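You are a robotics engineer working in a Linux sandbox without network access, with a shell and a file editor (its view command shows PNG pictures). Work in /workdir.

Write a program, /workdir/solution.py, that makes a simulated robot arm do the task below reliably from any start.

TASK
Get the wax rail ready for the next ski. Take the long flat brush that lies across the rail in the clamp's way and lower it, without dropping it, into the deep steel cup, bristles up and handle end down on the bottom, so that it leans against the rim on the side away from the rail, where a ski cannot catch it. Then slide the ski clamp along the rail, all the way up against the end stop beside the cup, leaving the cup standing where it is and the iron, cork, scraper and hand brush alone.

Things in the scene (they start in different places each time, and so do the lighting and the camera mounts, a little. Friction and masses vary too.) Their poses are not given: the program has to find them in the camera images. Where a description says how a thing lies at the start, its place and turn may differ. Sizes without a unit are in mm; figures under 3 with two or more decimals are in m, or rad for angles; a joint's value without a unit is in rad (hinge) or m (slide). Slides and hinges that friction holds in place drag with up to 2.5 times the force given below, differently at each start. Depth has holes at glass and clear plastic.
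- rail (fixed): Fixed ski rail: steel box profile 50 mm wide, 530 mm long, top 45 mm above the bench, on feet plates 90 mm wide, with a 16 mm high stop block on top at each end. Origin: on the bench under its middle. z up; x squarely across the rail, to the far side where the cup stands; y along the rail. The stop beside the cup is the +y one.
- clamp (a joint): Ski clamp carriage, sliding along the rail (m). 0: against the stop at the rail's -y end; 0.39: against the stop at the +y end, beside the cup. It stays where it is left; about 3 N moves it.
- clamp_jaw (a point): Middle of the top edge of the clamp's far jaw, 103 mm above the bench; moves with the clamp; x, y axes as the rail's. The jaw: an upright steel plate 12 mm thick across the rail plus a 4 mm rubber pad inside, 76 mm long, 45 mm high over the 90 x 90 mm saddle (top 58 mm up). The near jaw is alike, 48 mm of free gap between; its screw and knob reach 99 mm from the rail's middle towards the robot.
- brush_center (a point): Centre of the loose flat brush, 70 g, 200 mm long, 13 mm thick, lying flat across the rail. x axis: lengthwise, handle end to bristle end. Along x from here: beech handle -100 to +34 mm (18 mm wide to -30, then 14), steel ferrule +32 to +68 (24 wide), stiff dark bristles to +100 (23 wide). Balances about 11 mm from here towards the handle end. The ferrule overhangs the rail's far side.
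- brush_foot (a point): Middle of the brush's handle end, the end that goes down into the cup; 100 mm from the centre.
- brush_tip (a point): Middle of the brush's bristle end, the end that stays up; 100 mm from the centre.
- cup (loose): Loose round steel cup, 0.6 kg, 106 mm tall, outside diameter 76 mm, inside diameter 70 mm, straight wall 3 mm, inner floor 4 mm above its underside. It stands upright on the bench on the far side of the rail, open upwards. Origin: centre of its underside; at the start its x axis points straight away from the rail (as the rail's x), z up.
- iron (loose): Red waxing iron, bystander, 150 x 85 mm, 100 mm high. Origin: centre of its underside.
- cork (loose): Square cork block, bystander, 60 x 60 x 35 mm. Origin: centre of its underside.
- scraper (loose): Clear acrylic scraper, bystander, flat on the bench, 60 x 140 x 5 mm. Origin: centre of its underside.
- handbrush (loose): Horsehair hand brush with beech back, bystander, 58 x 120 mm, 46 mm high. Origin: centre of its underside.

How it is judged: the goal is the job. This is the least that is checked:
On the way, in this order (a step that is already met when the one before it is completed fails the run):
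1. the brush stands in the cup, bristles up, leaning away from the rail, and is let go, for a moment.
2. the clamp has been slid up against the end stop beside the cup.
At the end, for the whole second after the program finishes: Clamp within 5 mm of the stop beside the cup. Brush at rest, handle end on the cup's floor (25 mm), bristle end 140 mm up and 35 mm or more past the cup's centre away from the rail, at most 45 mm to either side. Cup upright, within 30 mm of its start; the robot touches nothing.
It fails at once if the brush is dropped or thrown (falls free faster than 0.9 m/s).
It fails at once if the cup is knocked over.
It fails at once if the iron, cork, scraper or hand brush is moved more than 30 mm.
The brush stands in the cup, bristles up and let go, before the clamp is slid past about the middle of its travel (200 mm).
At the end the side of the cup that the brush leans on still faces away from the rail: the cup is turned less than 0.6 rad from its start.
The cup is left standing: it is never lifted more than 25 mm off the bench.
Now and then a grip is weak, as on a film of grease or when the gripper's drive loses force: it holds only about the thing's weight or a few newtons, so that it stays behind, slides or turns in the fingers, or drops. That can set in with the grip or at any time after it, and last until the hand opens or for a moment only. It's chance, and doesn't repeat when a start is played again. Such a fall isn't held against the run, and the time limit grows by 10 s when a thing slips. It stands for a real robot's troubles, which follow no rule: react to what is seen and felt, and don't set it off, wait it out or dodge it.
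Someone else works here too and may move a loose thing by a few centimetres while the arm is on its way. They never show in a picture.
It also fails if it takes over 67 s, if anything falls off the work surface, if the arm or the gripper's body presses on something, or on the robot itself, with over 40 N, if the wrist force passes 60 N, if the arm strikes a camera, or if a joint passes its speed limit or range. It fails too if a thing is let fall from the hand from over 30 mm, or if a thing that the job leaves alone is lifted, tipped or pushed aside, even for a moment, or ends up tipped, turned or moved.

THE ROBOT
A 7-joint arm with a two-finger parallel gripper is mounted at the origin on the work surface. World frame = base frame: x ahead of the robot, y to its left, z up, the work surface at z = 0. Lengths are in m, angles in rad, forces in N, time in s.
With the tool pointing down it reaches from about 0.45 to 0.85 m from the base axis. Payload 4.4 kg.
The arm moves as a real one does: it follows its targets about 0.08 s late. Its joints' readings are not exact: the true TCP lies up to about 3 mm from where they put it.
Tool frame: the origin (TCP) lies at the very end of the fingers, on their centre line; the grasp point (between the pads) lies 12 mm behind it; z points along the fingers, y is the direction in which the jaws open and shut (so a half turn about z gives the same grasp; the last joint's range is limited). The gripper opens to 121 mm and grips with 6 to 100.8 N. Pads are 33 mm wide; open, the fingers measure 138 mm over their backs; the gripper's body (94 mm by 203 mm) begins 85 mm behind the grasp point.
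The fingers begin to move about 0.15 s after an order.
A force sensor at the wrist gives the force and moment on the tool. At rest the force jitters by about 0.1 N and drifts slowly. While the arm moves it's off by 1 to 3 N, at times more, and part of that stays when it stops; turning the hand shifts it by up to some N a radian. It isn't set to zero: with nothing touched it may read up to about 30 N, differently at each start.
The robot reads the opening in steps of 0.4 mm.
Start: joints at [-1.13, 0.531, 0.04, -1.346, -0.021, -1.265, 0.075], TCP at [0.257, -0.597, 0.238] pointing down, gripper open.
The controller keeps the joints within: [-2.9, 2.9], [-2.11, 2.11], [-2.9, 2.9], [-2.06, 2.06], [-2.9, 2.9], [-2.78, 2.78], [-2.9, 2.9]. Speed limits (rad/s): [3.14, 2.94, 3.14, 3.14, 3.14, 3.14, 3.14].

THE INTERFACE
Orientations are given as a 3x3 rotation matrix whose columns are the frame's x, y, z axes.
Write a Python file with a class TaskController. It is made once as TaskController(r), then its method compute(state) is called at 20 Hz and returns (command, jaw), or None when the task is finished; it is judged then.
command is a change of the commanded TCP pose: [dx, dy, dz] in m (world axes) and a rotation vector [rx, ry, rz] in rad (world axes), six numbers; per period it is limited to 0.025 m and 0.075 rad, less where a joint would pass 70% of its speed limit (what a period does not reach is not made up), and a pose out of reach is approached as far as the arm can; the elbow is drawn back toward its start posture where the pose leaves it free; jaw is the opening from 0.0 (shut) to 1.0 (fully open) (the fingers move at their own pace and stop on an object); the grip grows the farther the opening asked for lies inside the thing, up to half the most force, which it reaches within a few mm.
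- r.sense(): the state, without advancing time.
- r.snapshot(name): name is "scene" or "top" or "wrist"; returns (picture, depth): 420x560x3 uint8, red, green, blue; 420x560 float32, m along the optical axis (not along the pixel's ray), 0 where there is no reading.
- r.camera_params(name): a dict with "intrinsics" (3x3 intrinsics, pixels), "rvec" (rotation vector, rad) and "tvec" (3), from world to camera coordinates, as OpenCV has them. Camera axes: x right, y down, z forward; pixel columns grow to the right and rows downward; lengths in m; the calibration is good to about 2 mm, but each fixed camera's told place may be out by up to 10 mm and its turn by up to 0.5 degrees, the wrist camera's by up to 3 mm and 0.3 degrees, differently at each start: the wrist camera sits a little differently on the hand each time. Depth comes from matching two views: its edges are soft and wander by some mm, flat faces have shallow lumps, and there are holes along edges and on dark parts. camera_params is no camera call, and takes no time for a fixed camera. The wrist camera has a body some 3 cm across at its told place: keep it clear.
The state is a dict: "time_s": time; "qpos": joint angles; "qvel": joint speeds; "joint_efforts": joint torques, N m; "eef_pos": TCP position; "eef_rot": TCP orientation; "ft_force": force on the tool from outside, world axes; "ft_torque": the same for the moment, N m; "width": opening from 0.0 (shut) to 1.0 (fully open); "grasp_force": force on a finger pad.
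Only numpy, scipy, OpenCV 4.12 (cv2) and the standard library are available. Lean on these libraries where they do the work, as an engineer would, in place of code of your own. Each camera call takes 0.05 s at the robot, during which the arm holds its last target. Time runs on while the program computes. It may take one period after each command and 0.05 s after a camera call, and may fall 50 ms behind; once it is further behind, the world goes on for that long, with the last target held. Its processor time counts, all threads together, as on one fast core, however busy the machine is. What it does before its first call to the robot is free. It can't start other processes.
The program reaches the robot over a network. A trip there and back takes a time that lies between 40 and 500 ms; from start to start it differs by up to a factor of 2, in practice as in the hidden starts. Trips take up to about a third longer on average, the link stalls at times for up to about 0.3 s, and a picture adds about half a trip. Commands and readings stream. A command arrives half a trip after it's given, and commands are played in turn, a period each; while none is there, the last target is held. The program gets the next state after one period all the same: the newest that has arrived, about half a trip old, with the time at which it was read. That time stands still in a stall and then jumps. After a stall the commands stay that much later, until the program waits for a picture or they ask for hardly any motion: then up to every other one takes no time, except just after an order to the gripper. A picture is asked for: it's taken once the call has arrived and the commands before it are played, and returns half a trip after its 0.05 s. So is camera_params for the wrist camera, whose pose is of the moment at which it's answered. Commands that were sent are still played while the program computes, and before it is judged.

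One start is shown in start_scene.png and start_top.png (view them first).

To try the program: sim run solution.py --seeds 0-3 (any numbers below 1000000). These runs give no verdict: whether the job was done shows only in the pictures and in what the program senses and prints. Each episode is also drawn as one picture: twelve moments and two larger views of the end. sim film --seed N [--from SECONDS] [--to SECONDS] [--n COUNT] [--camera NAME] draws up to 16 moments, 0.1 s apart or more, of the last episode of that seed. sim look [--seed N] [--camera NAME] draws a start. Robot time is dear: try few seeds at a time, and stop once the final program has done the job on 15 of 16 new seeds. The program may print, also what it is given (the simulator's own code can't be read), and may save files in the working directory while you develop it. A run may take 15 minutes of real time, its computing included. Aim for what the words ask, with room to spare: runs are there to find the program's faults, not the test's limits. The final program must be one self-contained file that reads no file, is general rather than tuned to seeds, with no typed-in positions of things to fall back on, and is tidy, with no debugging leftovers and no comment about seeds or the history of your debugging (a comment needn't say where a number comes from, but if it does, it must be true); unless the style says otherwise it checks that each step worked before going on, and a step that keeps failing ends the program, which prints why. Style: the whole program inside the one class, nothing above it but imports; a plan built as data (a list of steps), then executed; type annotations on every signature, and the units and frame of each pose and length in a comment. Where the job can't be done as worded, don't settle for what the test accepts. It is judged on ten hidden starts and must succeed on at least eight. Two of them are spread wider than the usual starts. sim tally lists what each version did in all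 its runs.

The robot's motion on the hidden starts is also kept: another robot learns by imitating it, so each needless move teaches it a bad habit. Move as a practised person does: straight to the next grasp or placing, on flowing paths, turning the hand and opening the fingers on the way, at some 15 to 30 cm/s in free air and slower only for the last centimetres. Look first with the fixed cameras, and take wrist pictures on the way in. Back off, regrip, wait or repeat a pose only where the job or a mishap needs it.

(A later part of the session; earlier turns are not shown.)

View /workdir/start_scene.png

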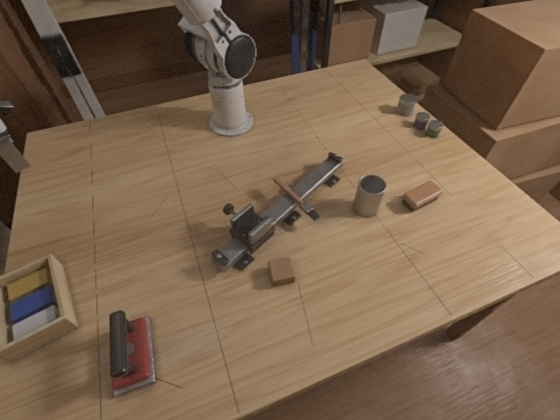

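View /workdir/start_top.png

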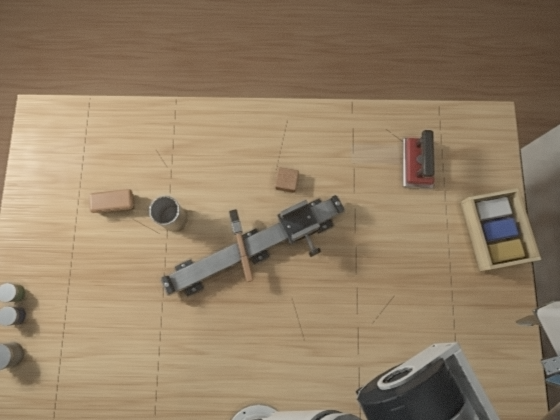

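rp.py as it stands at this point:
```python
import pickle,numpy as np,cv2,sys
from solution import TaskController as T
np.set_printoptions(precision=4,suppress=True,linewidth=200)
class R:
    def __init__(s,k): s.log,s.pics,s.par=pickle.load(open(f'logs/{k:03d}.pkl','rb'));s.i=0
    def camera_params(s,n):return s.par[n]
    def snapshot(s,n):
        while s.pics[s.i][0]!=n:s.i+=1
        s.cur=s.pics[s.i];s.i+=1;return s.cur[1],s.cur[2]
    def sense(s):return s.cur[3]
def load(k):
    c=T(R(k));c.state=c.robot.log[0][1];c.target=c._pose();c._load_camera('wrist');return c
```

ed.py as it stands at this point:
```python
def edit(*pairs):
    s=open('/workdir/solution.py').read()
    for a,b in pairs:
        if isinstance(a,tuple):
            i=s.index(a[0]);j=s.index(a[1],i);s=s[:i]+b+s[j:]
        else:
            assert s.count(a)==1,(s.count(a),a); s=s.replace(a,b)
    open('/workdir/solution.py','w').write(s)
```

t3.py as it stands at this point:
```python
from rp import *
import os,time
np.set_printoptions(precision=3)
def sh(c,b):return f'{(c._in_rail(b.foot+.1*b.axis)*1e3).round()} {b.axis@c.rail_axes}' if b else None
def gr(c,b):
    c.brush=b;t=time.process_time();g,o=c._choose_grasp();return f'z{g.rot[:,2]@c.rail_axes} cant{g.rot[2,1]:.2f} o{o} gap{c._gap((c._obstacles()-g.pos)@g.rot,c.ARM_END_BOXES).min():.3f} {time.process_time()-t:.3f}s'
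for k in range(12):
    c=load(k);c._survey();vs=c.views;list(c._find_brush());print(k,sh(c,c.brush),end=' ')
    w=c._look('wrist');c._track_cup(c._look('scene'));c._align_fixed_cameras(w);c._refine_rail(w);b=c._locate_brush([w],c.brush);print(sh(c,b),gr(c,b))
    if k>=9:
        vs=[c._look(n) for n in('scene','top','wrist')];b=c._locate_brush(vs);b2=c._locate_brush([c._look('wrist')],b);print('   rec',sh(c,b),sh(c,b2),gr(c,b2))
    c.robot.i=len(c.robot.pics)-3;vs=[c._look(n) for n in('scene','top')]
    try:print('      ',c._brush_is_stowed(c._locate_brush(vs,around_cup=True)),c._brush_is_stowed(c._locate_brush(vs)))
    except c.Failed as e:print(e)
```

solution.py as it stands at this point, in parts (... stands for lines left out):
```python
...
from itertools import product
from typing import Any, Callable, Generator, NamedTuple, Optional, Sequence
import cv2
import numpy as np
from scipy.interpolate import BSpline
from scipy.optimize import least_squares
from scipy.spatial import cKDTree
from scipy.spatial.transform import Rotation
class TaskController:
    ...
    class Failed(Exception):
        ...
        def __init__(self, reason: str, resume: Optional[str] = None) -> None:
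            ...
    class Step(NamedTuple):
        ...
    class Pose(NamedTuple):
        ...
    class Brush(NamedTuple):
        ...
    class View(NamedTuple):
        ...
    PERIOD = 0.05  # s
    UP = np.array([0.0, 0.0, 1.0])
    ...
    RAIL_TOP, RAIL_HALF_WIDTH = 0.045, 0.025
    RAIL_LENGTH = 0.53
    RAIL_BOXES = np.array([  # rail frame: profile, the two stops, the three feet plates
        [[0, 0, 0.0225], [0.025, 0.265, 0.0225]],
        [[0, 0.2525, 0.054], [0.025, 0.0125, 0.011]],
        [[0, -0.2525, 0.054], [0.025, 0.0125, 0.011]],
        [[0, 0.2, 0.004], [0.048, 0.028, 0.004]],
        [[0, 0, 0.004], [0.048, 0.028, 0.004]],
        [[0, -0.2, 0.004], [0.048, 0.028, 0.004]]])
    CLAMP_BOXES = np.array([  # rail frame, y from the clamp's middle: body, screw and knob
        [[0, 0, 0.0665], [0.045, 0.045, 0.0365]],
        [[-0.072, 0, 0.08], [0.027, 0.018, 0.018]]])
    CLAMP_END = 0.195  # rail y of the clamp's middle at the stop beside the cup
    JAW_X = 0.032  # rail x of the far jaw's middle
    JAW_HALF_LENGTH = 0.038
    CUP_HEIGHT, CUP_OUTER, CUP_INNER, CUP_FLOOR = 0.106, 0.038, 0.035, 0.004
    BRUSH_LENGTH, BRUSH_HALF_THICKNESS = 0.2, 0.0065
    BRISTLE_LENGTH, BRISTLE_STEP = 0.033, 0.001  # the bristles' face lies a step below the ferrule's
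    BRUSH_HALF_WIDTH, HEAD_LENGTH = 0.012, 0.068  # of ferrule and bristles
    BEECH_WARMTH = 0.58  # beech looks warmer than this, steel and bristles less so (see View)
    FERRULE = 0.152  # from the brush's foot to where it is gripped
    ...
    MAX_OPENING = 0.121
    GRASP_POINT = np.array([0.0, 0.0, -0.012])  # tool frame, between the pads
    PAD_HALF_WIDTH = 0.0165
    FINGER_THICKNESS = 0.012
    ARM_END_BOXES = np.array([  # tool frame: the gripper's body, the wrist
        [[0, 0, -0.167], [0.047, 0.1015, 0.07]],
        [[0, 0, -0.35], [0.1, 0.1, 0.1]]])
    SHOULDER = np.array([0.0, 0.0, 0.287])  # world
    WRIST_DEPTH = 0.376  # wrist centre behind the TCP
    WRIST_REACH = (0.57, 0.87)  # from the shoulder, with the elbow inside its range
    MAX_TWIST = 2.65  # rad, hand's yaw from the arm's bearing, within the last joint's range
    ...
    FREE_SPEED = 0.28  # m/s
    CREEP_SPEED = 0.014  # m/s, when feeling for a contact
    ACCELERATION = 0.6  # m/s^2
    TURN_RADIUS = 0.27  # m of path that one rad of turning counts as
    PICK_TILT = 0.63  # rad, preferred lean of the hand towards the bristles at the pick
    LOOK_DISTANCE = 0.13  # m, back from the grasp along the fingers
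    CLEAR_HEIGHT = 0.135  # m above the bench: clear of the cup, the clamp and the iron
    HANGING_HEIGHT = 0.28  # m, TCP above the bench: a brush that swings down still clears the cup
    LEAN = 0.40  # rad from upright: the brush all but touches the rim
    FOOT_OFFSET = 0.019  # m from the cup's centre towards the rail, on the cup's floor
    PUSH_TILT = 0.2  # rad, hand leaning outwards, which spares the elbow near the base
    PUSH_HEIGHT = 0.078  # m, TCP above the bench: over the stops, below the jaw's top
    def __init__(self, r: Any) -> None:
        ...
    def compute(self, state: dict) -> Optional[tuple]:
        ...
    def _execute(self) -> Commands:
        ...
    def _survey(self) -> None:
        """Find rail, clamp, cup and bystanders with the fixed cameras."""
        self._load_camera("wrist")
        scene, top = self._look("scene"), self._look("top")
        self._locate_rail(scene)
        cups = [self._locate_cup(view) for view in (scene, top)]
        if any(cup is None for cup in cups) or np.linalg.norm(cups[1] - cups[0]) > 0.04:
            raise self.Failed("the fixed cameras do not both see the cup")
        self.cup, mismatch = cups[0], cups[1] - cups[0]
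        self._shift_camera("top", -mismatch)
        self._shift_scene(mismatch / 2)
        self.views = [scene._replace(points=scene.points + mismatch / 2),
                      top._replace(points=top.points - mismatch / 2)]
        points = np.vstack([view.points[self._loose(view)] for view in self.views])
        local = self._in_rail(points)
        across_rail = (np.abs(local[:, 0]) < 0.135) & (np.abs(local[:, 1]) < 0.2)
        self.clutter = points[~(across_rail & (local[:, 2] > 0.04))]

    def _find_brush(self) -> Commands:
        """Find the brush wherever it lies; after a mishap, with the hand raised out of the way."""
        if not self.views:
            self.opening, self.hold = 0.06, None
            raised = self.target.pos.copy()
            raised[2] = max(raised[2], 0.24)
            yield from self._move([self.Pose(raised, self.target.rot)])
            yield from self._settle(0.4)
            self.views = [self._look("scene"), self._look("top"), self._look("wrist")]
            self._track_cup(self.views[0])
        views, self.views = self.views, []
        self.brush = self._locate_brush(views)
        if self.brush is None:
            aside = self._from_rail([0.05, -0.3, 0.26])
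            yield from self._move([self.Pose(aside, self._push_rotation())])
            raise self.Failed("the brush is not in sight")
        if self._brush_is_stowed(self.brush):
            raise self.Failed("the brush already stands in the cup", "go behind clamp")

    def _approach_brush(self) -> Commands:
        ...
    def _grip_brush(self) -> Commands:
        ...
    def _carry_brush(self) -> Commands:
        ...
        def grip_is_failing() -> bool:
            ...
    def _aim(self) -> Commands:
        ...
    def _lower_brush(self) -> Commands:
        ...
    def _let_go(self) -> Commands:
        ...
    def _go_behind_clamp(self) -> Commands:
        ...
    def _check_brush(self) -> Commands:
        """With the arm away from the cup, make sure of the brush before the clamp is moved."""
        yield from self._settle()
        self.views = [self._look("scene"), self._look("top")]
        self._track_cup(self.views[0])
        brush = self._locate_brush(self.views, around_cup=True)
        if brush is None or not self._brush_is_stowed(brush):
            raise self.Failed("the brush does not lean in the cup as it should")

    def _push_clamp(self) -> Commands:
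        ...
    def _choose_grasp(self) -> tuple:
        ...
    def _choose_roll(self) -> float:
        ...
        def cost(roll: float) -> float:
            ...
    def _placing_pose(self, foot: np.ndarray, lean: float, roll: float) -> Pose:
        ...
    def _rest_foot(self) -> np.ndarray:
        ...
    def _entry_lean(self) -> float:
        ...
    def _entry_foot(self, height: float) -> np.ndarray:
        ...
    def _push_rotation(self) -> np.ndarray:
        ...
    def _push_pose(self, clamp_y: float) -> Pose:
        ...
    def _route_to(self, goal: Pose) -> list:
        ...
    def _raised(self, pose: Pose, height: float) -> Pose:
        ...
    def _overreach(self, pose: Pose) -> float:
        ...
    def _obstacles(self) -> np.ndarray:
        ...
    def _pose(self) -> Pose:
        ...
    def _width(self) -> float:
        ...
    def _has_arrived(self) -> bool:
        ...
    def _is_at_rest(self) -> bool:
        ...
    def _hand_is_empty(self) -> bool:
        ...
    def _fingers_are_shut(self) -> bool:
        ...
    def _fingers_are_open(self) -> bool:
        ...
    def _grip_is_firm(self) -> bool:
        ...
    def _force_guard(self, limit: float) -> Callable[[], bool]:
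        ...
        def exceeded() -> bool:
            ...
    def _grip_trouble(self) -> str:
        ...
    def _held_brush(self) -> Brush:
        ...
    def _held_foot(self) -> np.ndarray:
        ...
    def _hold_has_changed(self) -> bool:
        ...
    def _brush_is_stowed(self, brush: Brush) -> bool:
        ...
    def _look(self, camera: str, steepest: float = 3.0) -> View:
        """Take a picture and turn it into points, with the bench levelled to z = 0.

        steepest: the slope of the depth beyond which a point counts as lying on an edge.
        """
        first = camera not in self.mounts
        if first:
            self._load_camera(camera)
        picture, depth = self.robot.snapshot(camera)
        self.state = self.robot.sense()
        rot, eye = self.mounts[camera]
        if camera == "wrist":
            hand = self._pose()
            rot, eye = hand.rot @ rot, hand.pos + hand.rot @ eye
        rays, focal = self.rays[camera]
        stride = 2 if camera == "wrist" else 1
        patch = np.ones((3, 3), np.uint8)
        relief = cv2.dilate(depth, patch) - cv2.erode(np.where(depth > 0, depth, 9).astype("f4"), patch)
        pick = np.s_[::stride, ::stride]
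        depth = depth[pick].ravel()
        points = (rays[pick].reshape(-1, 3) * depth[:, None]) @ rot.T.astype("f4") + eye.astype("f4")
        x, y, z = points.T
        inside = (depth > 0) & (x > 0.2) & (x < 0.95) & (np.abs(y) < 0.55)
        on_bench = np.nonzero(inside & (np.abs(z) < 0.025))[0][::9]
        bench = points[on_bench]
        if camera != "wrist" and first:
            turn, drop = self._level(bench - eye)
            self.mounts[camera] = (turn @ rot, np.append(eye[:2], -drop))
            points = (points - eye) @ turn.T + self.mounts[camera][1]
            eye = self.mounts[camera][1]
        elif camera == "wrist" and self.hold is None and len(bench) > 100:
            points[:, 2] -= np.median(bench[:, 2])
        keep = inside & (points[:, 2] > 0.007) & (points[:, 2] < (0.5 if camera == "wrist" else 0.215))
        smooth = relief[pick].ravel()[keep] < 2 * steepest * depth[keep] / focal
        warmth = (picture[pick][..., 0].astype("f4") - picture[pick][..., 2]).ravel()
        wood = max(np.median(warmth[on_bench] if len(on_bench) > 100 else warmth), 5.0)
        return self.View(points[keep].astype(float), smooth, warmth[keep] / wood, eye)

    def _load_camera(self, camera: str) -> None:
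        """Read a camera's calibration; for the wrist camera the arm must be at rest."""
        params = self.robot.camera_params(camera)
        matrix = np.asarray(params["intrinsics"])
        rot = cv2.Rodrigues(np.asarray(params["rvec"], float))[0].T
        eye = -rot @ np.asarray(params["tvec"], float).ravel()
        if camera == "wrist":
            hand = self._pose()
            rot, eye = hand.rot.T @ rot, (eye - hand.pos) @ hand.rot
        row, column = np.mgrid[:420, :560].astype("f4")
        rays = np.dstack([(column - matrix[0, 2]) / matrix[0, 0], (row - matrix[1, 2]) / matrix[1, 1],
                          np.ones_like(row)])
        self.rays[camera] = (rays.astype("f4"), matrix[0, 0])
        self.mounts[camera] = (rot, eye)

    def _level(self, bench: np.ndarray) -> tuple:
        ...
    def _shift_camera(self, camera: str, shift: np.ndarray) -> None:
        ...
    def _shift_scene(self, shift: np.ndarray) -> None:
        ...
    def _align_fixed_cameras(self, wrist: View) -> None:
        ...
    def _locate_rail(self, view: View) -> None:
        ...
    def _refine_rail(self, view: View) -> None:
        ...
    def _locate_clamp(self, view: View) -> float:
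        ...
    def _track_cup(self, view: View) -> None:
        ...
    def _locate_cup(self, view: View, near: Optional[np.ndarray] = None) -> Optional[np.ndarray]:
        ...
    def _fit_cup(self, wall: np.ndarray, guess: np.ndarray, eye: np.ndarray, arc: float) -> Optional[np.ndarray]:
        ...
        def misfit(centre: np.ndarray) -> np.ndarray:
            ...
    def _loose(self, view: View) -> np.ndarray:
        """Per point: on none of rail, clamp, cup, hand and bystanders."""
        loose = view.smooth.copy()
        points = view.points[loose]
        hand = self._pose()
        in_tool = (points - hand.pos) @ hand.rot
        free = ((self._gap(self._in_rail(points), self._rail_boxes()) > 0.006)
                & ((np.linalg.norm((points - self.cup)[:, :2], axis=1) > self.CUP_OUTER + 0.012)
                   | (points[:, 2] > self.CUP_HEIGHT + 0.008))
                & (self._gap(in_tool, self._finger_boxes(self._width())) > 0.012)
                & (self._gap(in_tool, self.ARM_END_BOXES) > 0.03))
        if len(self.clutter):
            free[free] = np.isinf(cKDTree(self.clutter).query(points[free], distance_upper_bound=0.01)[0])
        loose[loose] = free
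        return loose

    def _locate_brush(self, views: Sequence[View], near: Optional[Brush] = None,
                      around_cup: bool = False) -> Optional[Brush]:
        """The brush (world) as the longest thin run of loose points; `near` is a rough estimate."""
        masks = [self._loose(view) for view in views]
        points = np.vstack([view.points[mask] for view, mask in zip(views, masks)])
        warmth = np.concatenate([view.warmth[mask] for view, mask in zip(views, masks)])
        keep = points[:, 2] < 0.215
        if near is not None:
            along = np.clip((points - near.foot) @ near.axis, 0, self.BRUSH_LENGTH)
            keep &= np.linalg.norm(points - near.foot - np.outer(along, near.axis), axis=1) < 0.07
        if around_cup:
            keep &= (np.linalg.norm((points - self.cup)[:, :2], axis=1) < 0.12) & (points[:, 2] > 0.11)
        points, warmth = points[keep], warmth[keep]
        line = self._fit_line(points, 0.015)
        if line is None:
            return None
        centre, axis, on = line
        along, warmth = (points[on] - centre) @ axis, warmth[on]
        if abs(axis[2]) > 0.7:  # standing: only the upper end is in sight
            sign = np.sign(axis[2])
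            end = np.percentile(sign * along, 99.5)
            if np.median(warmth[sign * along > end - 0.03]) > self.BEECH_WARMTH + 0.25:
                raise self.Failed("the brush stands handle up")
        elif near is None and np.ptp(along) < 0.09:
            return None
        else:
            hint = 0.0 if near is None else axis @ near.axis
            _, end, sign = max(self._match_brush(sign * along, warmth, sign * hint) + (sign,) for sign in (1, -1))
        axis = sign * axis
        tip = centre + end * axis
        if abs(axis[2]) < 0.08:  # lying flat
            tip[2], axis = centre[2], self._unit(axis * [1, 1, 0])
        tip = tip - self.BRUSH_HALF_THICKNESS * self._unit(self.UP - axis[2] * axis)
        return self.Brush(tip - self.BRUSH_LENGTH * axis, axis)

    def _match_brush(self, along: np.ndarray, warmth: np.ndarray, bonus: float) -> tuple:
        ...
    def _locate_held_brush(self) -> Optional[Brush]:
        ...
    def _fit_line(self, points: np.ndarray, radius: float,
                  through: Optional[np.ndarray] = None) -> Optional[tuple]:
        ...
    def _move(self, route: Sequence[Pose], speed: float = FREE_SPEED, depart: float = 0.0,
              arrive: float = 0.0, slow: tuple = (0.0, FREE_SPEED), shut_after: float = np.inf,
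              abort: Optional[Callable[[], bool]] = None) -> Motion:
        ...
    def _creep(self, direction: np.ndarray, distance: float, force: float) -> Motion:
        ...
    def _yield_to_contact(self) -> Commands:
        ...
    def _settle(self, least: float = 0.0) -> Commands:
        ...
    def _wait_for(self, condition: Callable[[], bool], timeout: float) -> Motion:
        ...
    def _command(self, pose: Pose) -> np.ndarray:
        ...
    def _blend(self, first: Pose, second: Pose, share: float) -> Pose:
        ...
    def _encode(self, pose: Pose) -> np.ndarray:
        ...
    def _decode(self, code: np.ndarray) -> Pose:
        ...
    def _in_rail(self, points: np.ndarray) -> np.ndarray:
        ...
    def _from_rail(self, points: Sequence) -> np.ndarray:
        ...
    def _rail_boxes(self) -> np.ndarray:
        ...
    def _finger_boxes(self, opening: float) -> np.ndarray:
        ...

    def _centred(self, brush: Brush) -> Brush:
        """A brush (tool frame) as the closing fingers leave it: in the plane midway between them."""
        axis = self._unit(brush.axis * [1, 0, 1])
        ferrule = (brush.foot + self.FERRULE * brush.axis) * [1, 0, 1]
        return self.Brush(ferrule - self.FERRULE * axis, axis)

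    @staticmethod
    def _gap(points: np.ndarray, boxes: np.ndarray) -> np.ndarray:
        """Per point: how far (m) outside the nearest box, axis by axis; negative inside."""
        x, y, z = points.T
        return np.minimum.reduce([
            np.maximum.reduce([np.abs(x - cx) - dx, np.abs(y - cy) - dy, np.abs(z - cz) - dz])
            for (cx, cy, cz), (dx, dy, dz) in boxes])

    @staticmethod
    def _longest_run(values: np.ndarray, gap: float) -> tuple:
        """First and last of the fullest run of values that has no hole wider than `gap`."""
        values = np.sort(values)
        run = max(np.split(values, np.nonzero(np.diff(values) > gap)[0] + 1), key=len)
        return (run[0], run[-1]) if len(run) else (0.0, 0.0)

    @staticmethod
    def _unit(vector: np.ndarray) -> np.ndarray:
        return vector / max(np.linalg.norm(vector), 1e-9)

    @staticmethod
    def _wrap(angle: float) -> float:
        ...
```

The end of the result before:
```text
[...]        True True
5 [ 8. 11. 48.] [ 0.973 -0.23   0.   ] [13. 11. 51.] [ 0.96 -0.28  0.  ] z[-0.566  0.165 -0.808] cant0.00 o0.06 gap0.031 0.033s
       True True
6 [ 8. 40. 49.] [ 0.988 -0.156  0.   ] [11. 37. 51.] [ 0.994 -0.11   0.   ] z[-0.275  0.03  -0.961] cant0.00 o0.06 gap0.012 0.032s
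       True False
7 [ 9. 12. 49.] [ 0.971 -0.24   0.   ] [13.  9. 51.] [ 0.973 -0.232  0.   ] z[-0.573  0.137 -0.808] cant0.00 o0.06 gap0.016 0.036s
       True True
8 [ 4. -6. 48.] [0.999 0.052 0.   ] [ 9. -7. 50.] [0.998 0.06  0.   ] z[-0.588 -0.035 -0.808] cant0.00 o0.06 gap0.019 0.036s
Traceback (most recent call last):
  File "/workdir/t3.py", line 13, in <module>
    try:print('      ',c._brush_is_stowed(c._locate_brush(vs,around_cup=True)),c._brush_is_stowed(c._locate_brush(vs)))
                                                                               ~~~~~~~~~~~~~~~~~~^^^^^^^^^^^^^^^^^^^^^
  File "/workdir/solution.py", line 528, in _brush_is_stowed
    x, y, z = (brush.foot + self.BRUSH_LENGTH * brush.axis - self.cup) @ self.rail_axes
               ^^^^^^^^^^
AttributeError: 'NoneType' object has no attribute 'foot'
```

```bash
cd /workdir; export OMP_NUM_THREADS=1 OPENBLAS_NUM_THREADS=1; cat > t4.py <<'E'
from rp import *
ims=[]
for k in (0,1,3,6,8,9,10,11,7):
    c=load(k);c._survey();list(c._find_brush());w=c._look('wrist');c._track_cup(c._look('scene'));c._align_fixed_cameras(w);c._refine_rail(w)
    if k>=9: vs=[c._look(n) for n in('scene','top','wrist')]
    else: c.robot.i=len(c.robot.pics)-3;vs=[c._look(n) for n in('scene','top')]
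    im=np.zeros((400,600,3),'uint8');px=lambda p:(int(300-p[1]*500),int(270-p[0]*500))
    for p in c._in_rail(c.clutter):cv2.circle(im,px(p),0,(70,70,70))
    for v in vs:
        L=c._in_rail(v.points[c._loose(v)]);hc=cv2.applyColorMap(np.clip(L[:,2]/.1*255+20,0,255).astype('uint8'),cv2.COLORMAP_TURBO)[:,0] if len(L) else []
        for p,h in zip(L,hc):cv2.circle(im,px(p),1,h.tolist(),-1)
    b=c._locate_brush(vs)
    if b:cv2.arrowedLine(im,px(c._in_rail(b.foot)),px(c._in_rail(b.foot+.2*b.axis)),(255,255,255))
    im[0]=im[:,0]=255;ims.append(im)
cv2.imwrite('pics/a.png',np.vstack([np.hstack(ims[i:i+3]) for i in(0,3,6)]))
E
python3 t4.py
```

View /workdir/pics/a.png

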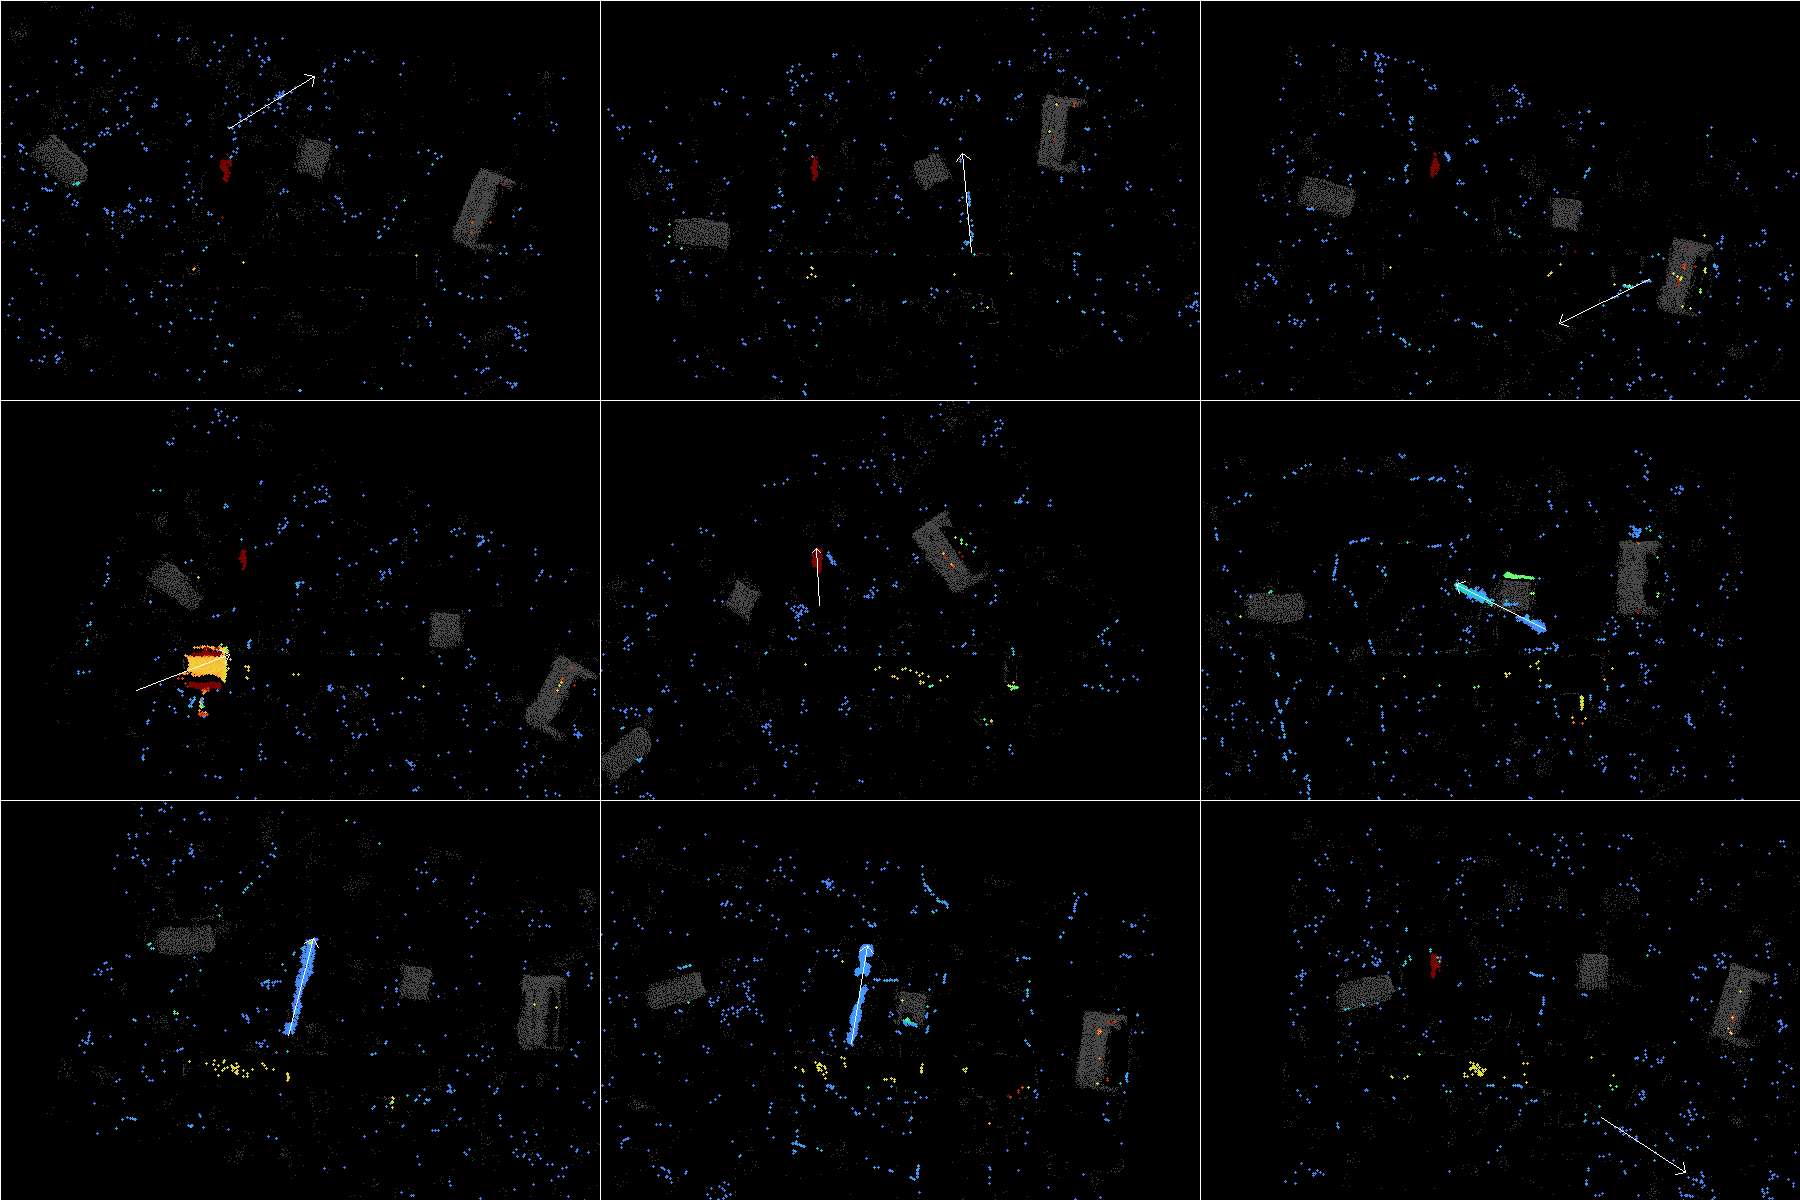

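```bash
cd /workdir; export OMP_NUM_THREADS=1 OPENBLAS_NUM_THREADS=1; python3 - <<'E'
from ed import edit
edit(
("        self.clutter = points[~(across_rail & (local[:, 2] > 0.04))]\n","        points = points[~(across_rail & (local[:, 2] > 0.04)) & (local[:, 2] > 0.012)]\n        self.clutter = points[self._crowded(points)]\n"),
("        points, warmth = points[keep], warmth[keep]\n","        keep[keep] = self._crowded(points[keep])\n        points, warmth = points[keep], warmth[keep]\n"),
("    @staticmethod\n    def _longest_run",'''    @staticmethod
    def _crowded(points: np.ndarray) -> np.ndarray:
        """Per point: has neighbours enough to be part of a surface rather than a speckle."""
        return np.isfinite(cKDTree(points).query(points, k=[9], distance_upper_bound=0.009)[0][:, 0])

    @staticmethod
    def _longest_run'''),
("        self.brush = self._locate_brush(views)\n","        self.brush = self._locate_brush(views, around_cup=True) or self._locate_brush(views)\n"),
(("        elif near is None and np.ptp","        axis = sign * axis"),'''        else:
            hint = 0.0 if near is None else axis @ near.axis
            score, end, sign = max(self._match_brush(sign * along, warmth, sign * hint) + (sign,)
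                                   for sign in (1, -1))
            if around_cup or score < (20 if near is None else 10):
                return None
'''),
)
E
sed -i 's/,c._brush_is_stowed(c._locate_brush(vs)))/,sh(c,c._locate_brush(vs)))/' t3.py; python3 t3.py; python3 t4.py; python3 off.py 2>&1 | head -9 | cut -c60-
```

View /workdir/pics/a.png

```text
0 [ 9. 14. 49.] [0.991 0.134 0.   ] [13. 15. 51.] [0.991 0.137 0.   ] z[-0.274 -0.038 -0.961] cant0.00 o0.06 gap0.012 0.031s
       True None
1 [14. 40. 49.] [1.    0.028 0.   ] [12. 38. 51.] [0.999 0.037 0.   ] z[-0.276 -0.01  -0.961] cant0.00 o0.06 gap0.012 0.030s
       True [162. 167.  89.] [0.6   0.059 0.798]
2 [15. -3. 49.] [ 0.99  -0.139  0.   ] [17. -5. 51.] [ 0.991 -0.135  0.   ] z[-0.584  0.08  -0.808] cant0.00 o0.06 gap0.041 0.035s
       True [189. 161.  91.] [ 0.486 -0.019  0.874]
3 [ 15. -22.  49.] [0.981 0.193 0.   ] [ 18. -21.  51.] [0.985 0.171 0.   ] z[-0.402 -0.07  -0.913] cant0.00 o0.06 gap0.010 0.033s
       True [177. 138.  80.] [ 0.438 -0.073  0.896]
4 [ 9. 37. 49.] [0.975 0.224 0.   ] [14. 35. 51.] [0.974 0.228 0.   ] z[-0.397 -0.093 -0.913] cant0.00 o0.06 gap0.013 0.033s
       True [186. 179.  87.] [ 0.441 -0.009  0.897]
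5 [ 8. 11. 48.] [ 0.973 -0.231  0.   ] [13. 11. 51.] [ 0.96 -0.28  0.  ] z[-0.566  0.165 -0.808] cant0.00 o0.06 gap0.031 0.033s
       True None
6 [ 8. 40. 49.] [ 0.987 -0.16   0.   ] [11. 37. 51.] [ 0.994 -0.11   0.   ] z[-0.275  0.03  -0.961] cant0.00 o0.06 gap0.012 0.038s
       True None
7 [ 9. 12. 49.] [ 0.971 -0.239  0.   ] [13.  9. 51.] [ 0.973 -0.232  0.   ] z[-0.573  0.137 -0.808] cant0.00 o0.06 gap0.016 0.031s
       True [177. 135.  93.] [ 0.564 -0.052  0.824]
8 [ 4. -5. 48.] [0.999 0.052 0.   ] [ 9. -7. 50.] [0.998 0.06  0.   ] z[-0.588 -0.035 -0.808] cant0.00 o0.06 gap0.019 0.042s
       True [185. 165.  96.] [0.578 0.005 0.816]
9 [ 7. 28. 48.] [ 0.999 -0.039  0.   ] [10. 27. 50.] [ 0.999 -0.047  0.   ] z[-0.589  0.027 -0.808] cant0.00 o0.06 gap0.016 0.031s
   rec [129.   3.   9.] [0.443 0.896 0.   ] [126.  -4.  16.] [0.441 0.898 0.   ] z[-0.151 -0.308 -0.939] cant0.00 o0.06 gap0.010 0.029s
8 0.1781 0.    ] br [0.0178 0.0246 0.0491] [0.9994 0.034  0.    ] tilt 0.56 0.06 [0.257 0.05  0.034]
 0.1462 0.    ] br [0.0075 0.014  0.0491] [0.991  0.1337 0.    ] tilt 0.28 0.06 [0.237 0.052 0.037]
.171  0.    ] br [0.0108 0.037  0.0482] [1.     0.0091 0.    ] tilt 0.21 0.06 [0.232 0.048 0.029]
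1 0.1595 0.    ] br [ 0.0149 -0.0022  0.0489] [ 0.9908 -0.1355  0.    ] tilt 0.63 0.06 [0.234 0.059 0.03 ]
0.1881 0.    ] br [0.008  0.0412 0.0486] [0.9746 0.2241 0.    ] tilt 0.49 0.06 [0.267 0.056 0.032]
1389 0.    ] br [ 0.0153 -0.0203  0.049 ] [0.9792 0.2031 0.    ] tilt 0.42 0.06 [0.296 0.05  0.033]
 0.1645 0.    ] br [0.0106 0.0115 0.0484] [ 0.9663 -0.2574  0.    ] tilt 0.63 0.06 [0.245 0.055 0.035]
1178 0.    ] br [0.0067 0.0351 0.0486] [ 0.9914 -0.131   0.    ] tilt 0.28 0.06 [0.236 0.053 0.033]
3 0.1801 0.    ] br [0.0145 0.0264 0.0485] [0.9997 0.0248 0.    ] tilt 0.63 0.06 [0.22  0.049 0.033]
Traceback (most recent call last):
  File "/workdir/t3.py", line 13, in <module>
    try:print('      ',c._brush_is_stowed(c._locate_brush(vs,around_cup=True)),sh(c,c._locate_brush(vs)))
                       ~~~~~~~~~~~~~~~~~~^^^^^^^^^^^^^^^^^^^^^^^^^^^^^^^^^^^^^
  File "/workdir/solution.py", line 529, in _brush_is_stowed
    x, y, z = (brush.foot + self.BRUSH_LENGTH * brush.axis - self.cup) @ self.rail_axes
               ^^^^^^^^^^
AttributeError: 'NoneType' object has no attribute 'foot'
```

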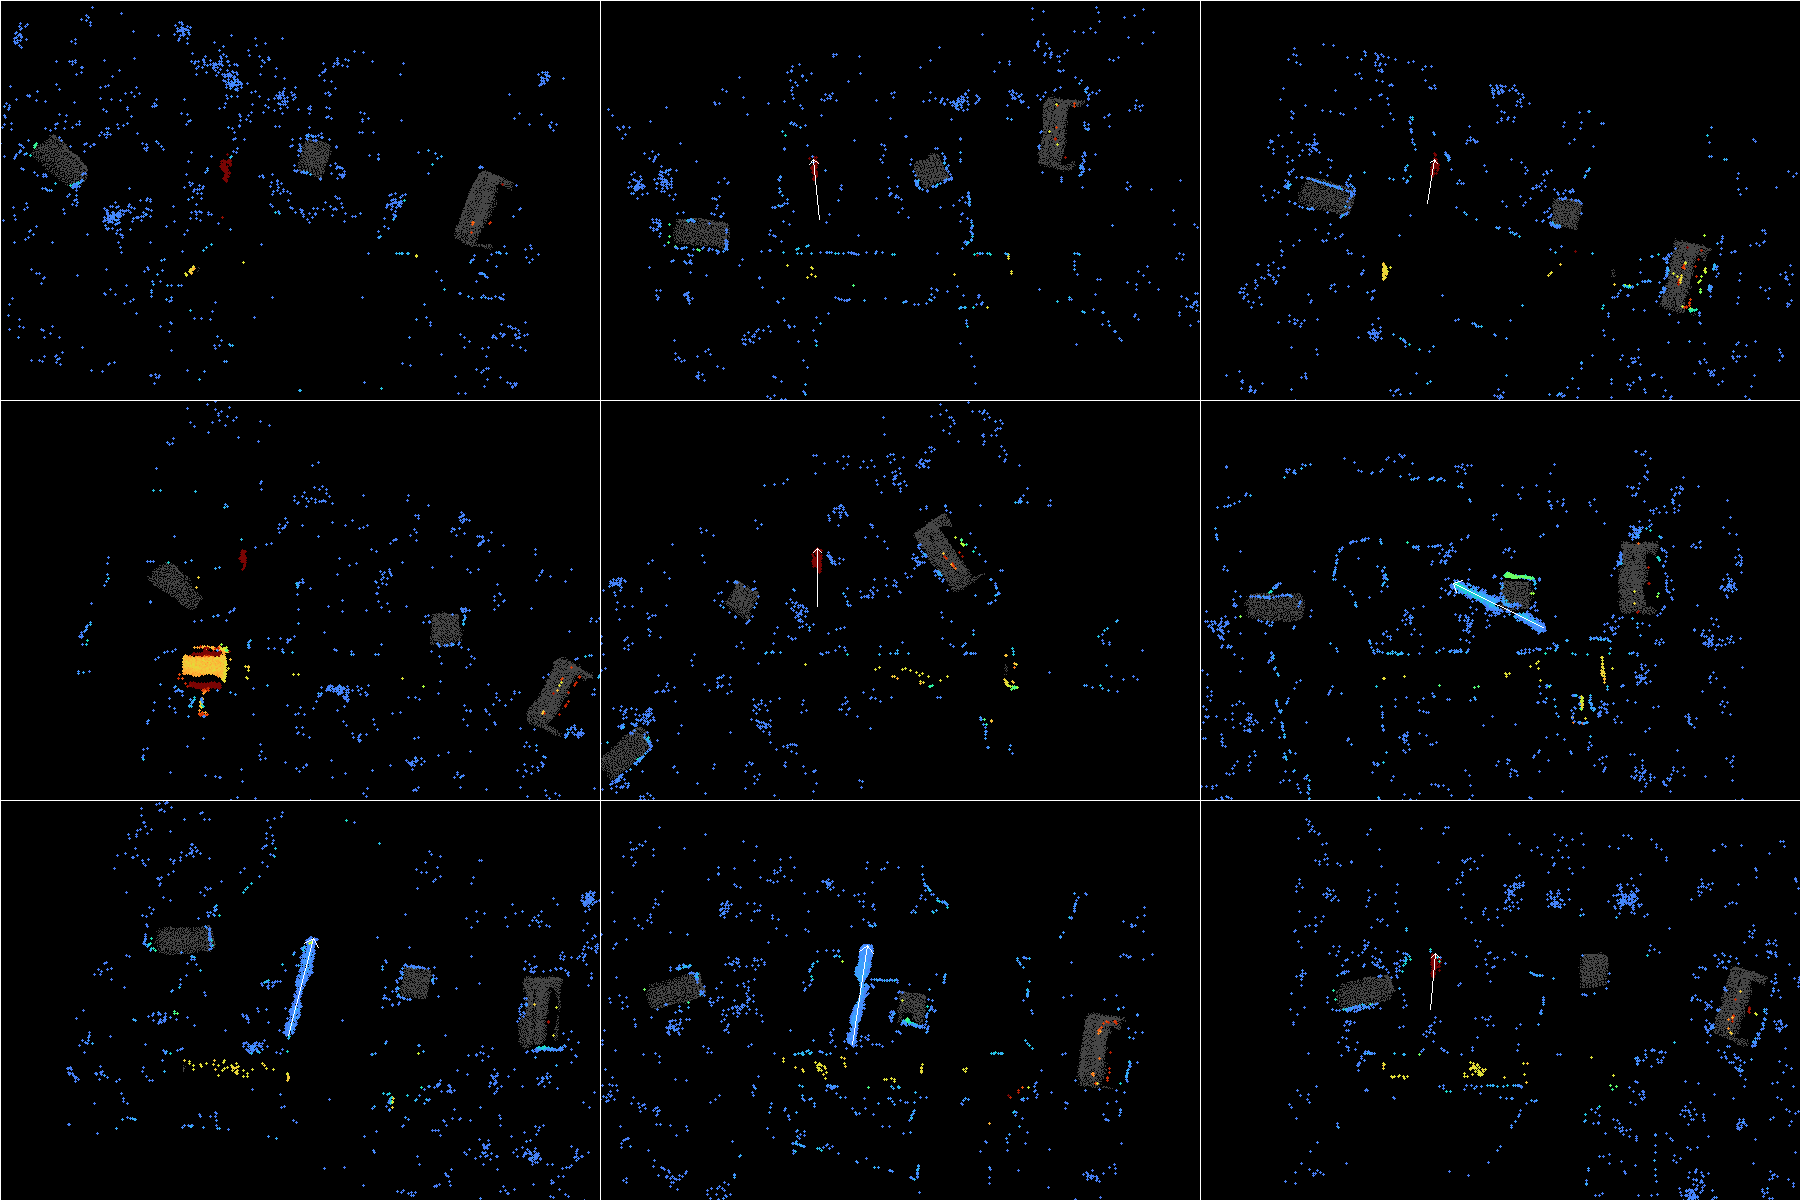

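```bash
cd /workdir; export OMP_NUM_THREADS=1 OPENBLAS_NUM_THREADS=1; python3 - <<'E'
from ed import edit
edit(
("self._locate_brush(views, around_cup=True) or","self._locate_standing_brush(views) or"),
("self._locate_brush(self.views, around_cup=True)","self._locate_standing_brush(self.views)"),
('''    def _locate_brush(self, views: Sequence[View], near: Optional[Brush] = None,
                      around_cup: bool = False) -> Optional[Brush]:''','''    def _locate_standing_brush(self, views: Sequence[View]) -> Optional[Brush]:
        """The brush (world) if it stands in the cup: from its tip, the highest thing there, and the rim."""
        points = np.vstack([view.points for view in views]) - self.cup
        warmth = np.concatenate([view.warmth for view in views])
        keep = (points[:, 2] > 0.15) & (points[:, 2] < 0.21) & (np.linalg.norm(points[:, :2], axis=1) < 0.1)
        keep[keep] = self._off_hand(points[keep] + self.cup)
        keep[keep] = self._crowded(points[keep])
        if keep.sum() < 15:
            return None
        keep &= points[:, 2] > np.percentile(points[keep, 2], 95) - 0.012
        if np.median(warmth[keep]) > self.BEECH_WARMTH + 0.25:
            raise self.Failed("the brush stands handle up")
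        tip = np.median(points[keep], axis=0)
        rim = self._unit(tip * [1, 1, 0]) * (self.CUP_INNER - self.BRUSH_HALF_THICKNESS) + self.CUP_HEIGHT * self.UP
        axis = self._unit(tip - rim)
        return self.Brush(self.cup + tip - (self.BRUSH_LENGTH - 0.005) * axis, axis)

    def _locate_brush(self, views: Sequence[View], near: Optional[Brush] = None) -> Optional[Brush]:'''),
(("        if around_cup:\n","        keep[keep] = self._crowded(points[keep])\n        points"),""),
("around_cup or score","score"),
('''            if np.median(warmth[sign * along > end - 0.03]) > self.BEECH_WARMTH + 0.25:
                raise self.Failed("the brush stands handle up")
''',''),
(("        hand = self._pose()\n        in_tool = (points - hand.pos)","        if len(self.clutter)"),'''        off_cup = ((np.linalg.norm((points - self.cup)[:, :2], axis=1) > self.CUP_OUTER + 0.012)
                   | (points[:, 2] > self.CUP_HEIGHT + 0.008))
        free = off_cup & self._off_hand(points) & (self._gap(self._in_rail(points), self._rail_boxes()) > 0.006)
'''),
("    def _locate_standing_brush",'''    def _off_hand(self, points: np.ndarray) -> np.ndarray:
        """Per point: clear of the fingers, the gripper's body and the wrist."""
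        hand = self._pose()
        local = (points - hand.pos) @ hand.rot
        return ((self._gap(local, self._finger_boxes(self._width())) > 0.012)
                & (self._gap(local, self.ARM_END_BOXES) > 0.03))

    def _locate_standing_brush'''),
)
E
cat > t5.py <<'E'
from rp import *
import os
np.set_printoptions(precision=3)
for k in range(len(os.listdir('logs'))):
    c=load(k);c._survey();list(c._find_brush());w=c._look('wrist');c._track_cup(c._look('scene'));c._align_fixed_cameras(w);c._refine_rail(w)
    c.robot.i=len(c.robot.pics)-3;vs=[c._look(n) for n in('scene','top')];c._track_cup(vs[0]);print(k,end=' ')
    for u in(vs,vs[:1],vs[1:]):
        try:b=c._locate_standing_brush(u)
        except c.Failed as e:print(e,end=' ');continue
        print(b and (((b.foot-c.cup)@c.rail_axes*1e3).round(),((b.foot+.2*b.axis-c.cup)@c.rail_axes*1e3).round()),end=' ')
    print()
E
python3 t5.py | sed 's/array//g'
```

```text
0 (([-19.,  -1.,  -2.]), ([ 62.,   3., 181.])) (([-20.,   1.,   3.]), ([ 65.,  -3., 184.])) (([-16.,  -2.,  -6.]), ([ 57.,   6., 179.])) 
1 (([-28.,   0.,   1.]), ([ 66.,  -0., 177.])) (([-25.,   1.,   1.]), ([ 66.,  -3., 180.])) (([-31.,   0.,   1.]), ([ 68.,  -0., 175.])) 
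2 (([-26.,   0.,   2.]), ([ 67.,  -0., 179.])) (([-24.,   2.,   5.]), ([ 68.,  -5., 183.])) (([-23.,  -1.,  -5.]), ([ 61.,   1., 176.])) 
3 (([-26.,   2.,  -1.]), ([ 65.,  -5., 177.])) (([-28.,   1.,   4.]), ([ 69.,  -2., 179.])) (([-18.,   1.,  -8.]), ([ 58.,  -3., 177.])) 
4 (([-24.,   1.,  -2.]), ([ 63.,  -3., 178.])) (([-25.,   0.,   1.]), ([ 66.,  -1., 179.])) (([-18.,   1.,  -7.]), ([ 58.,  -4., 178.])) 
5 (([-30.,   3.,   3.]), ([ 68.,  -8., 176.])) (([-29.,   4.,  -2.]), ([ 65.,  -9., 174.])) (([-32.,   3.,   7.]), ([ 72.,  -8., 177.])) 
6 (([-24.,   1.,  -3.]), ([ 63.,  -3., 177.])) (([-24.,   2.,   0.]), ([ 65.,  -5., 179.])) (([-23.,   1.,  -4.]), ([ 62.,  -3., 177.])) 
7 (([-30.,   2.,  -2.]), ([ 65.,  -4., 174.])) (([-34.,   4.,  -5.]), ([ 64.,  -7., 170.])) (([-25.,   1.,  -1.]), ([ 64.,  -3., 178.])) 
8 (([-26.,  -1.,   2.]), ([ 67.,   3., 179.])) (([-27.,  -1.,   5.]), ([ 69.,   3., 180.])) (([-26.,  -1.,  -7.]), ([ 61.,   2., 173.])) 
9 (([-22.,   3.,   3.]), ([ 66.,  -7., 182.])) (([-22.,   3.,   3.]), ([ 66.,  -7., 182.])) None 
10 (([-24.,   3.,   1.]), ([ 65., -10., 180.])) (([-23.,   3.,   5.]), ([ 67., -10., 183.])) (([-22.,   4.,  -5.]), ([ 60., -11., 177.])) 
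11 the brush stands handle up the brush stands handle up the brush stands handle up
```

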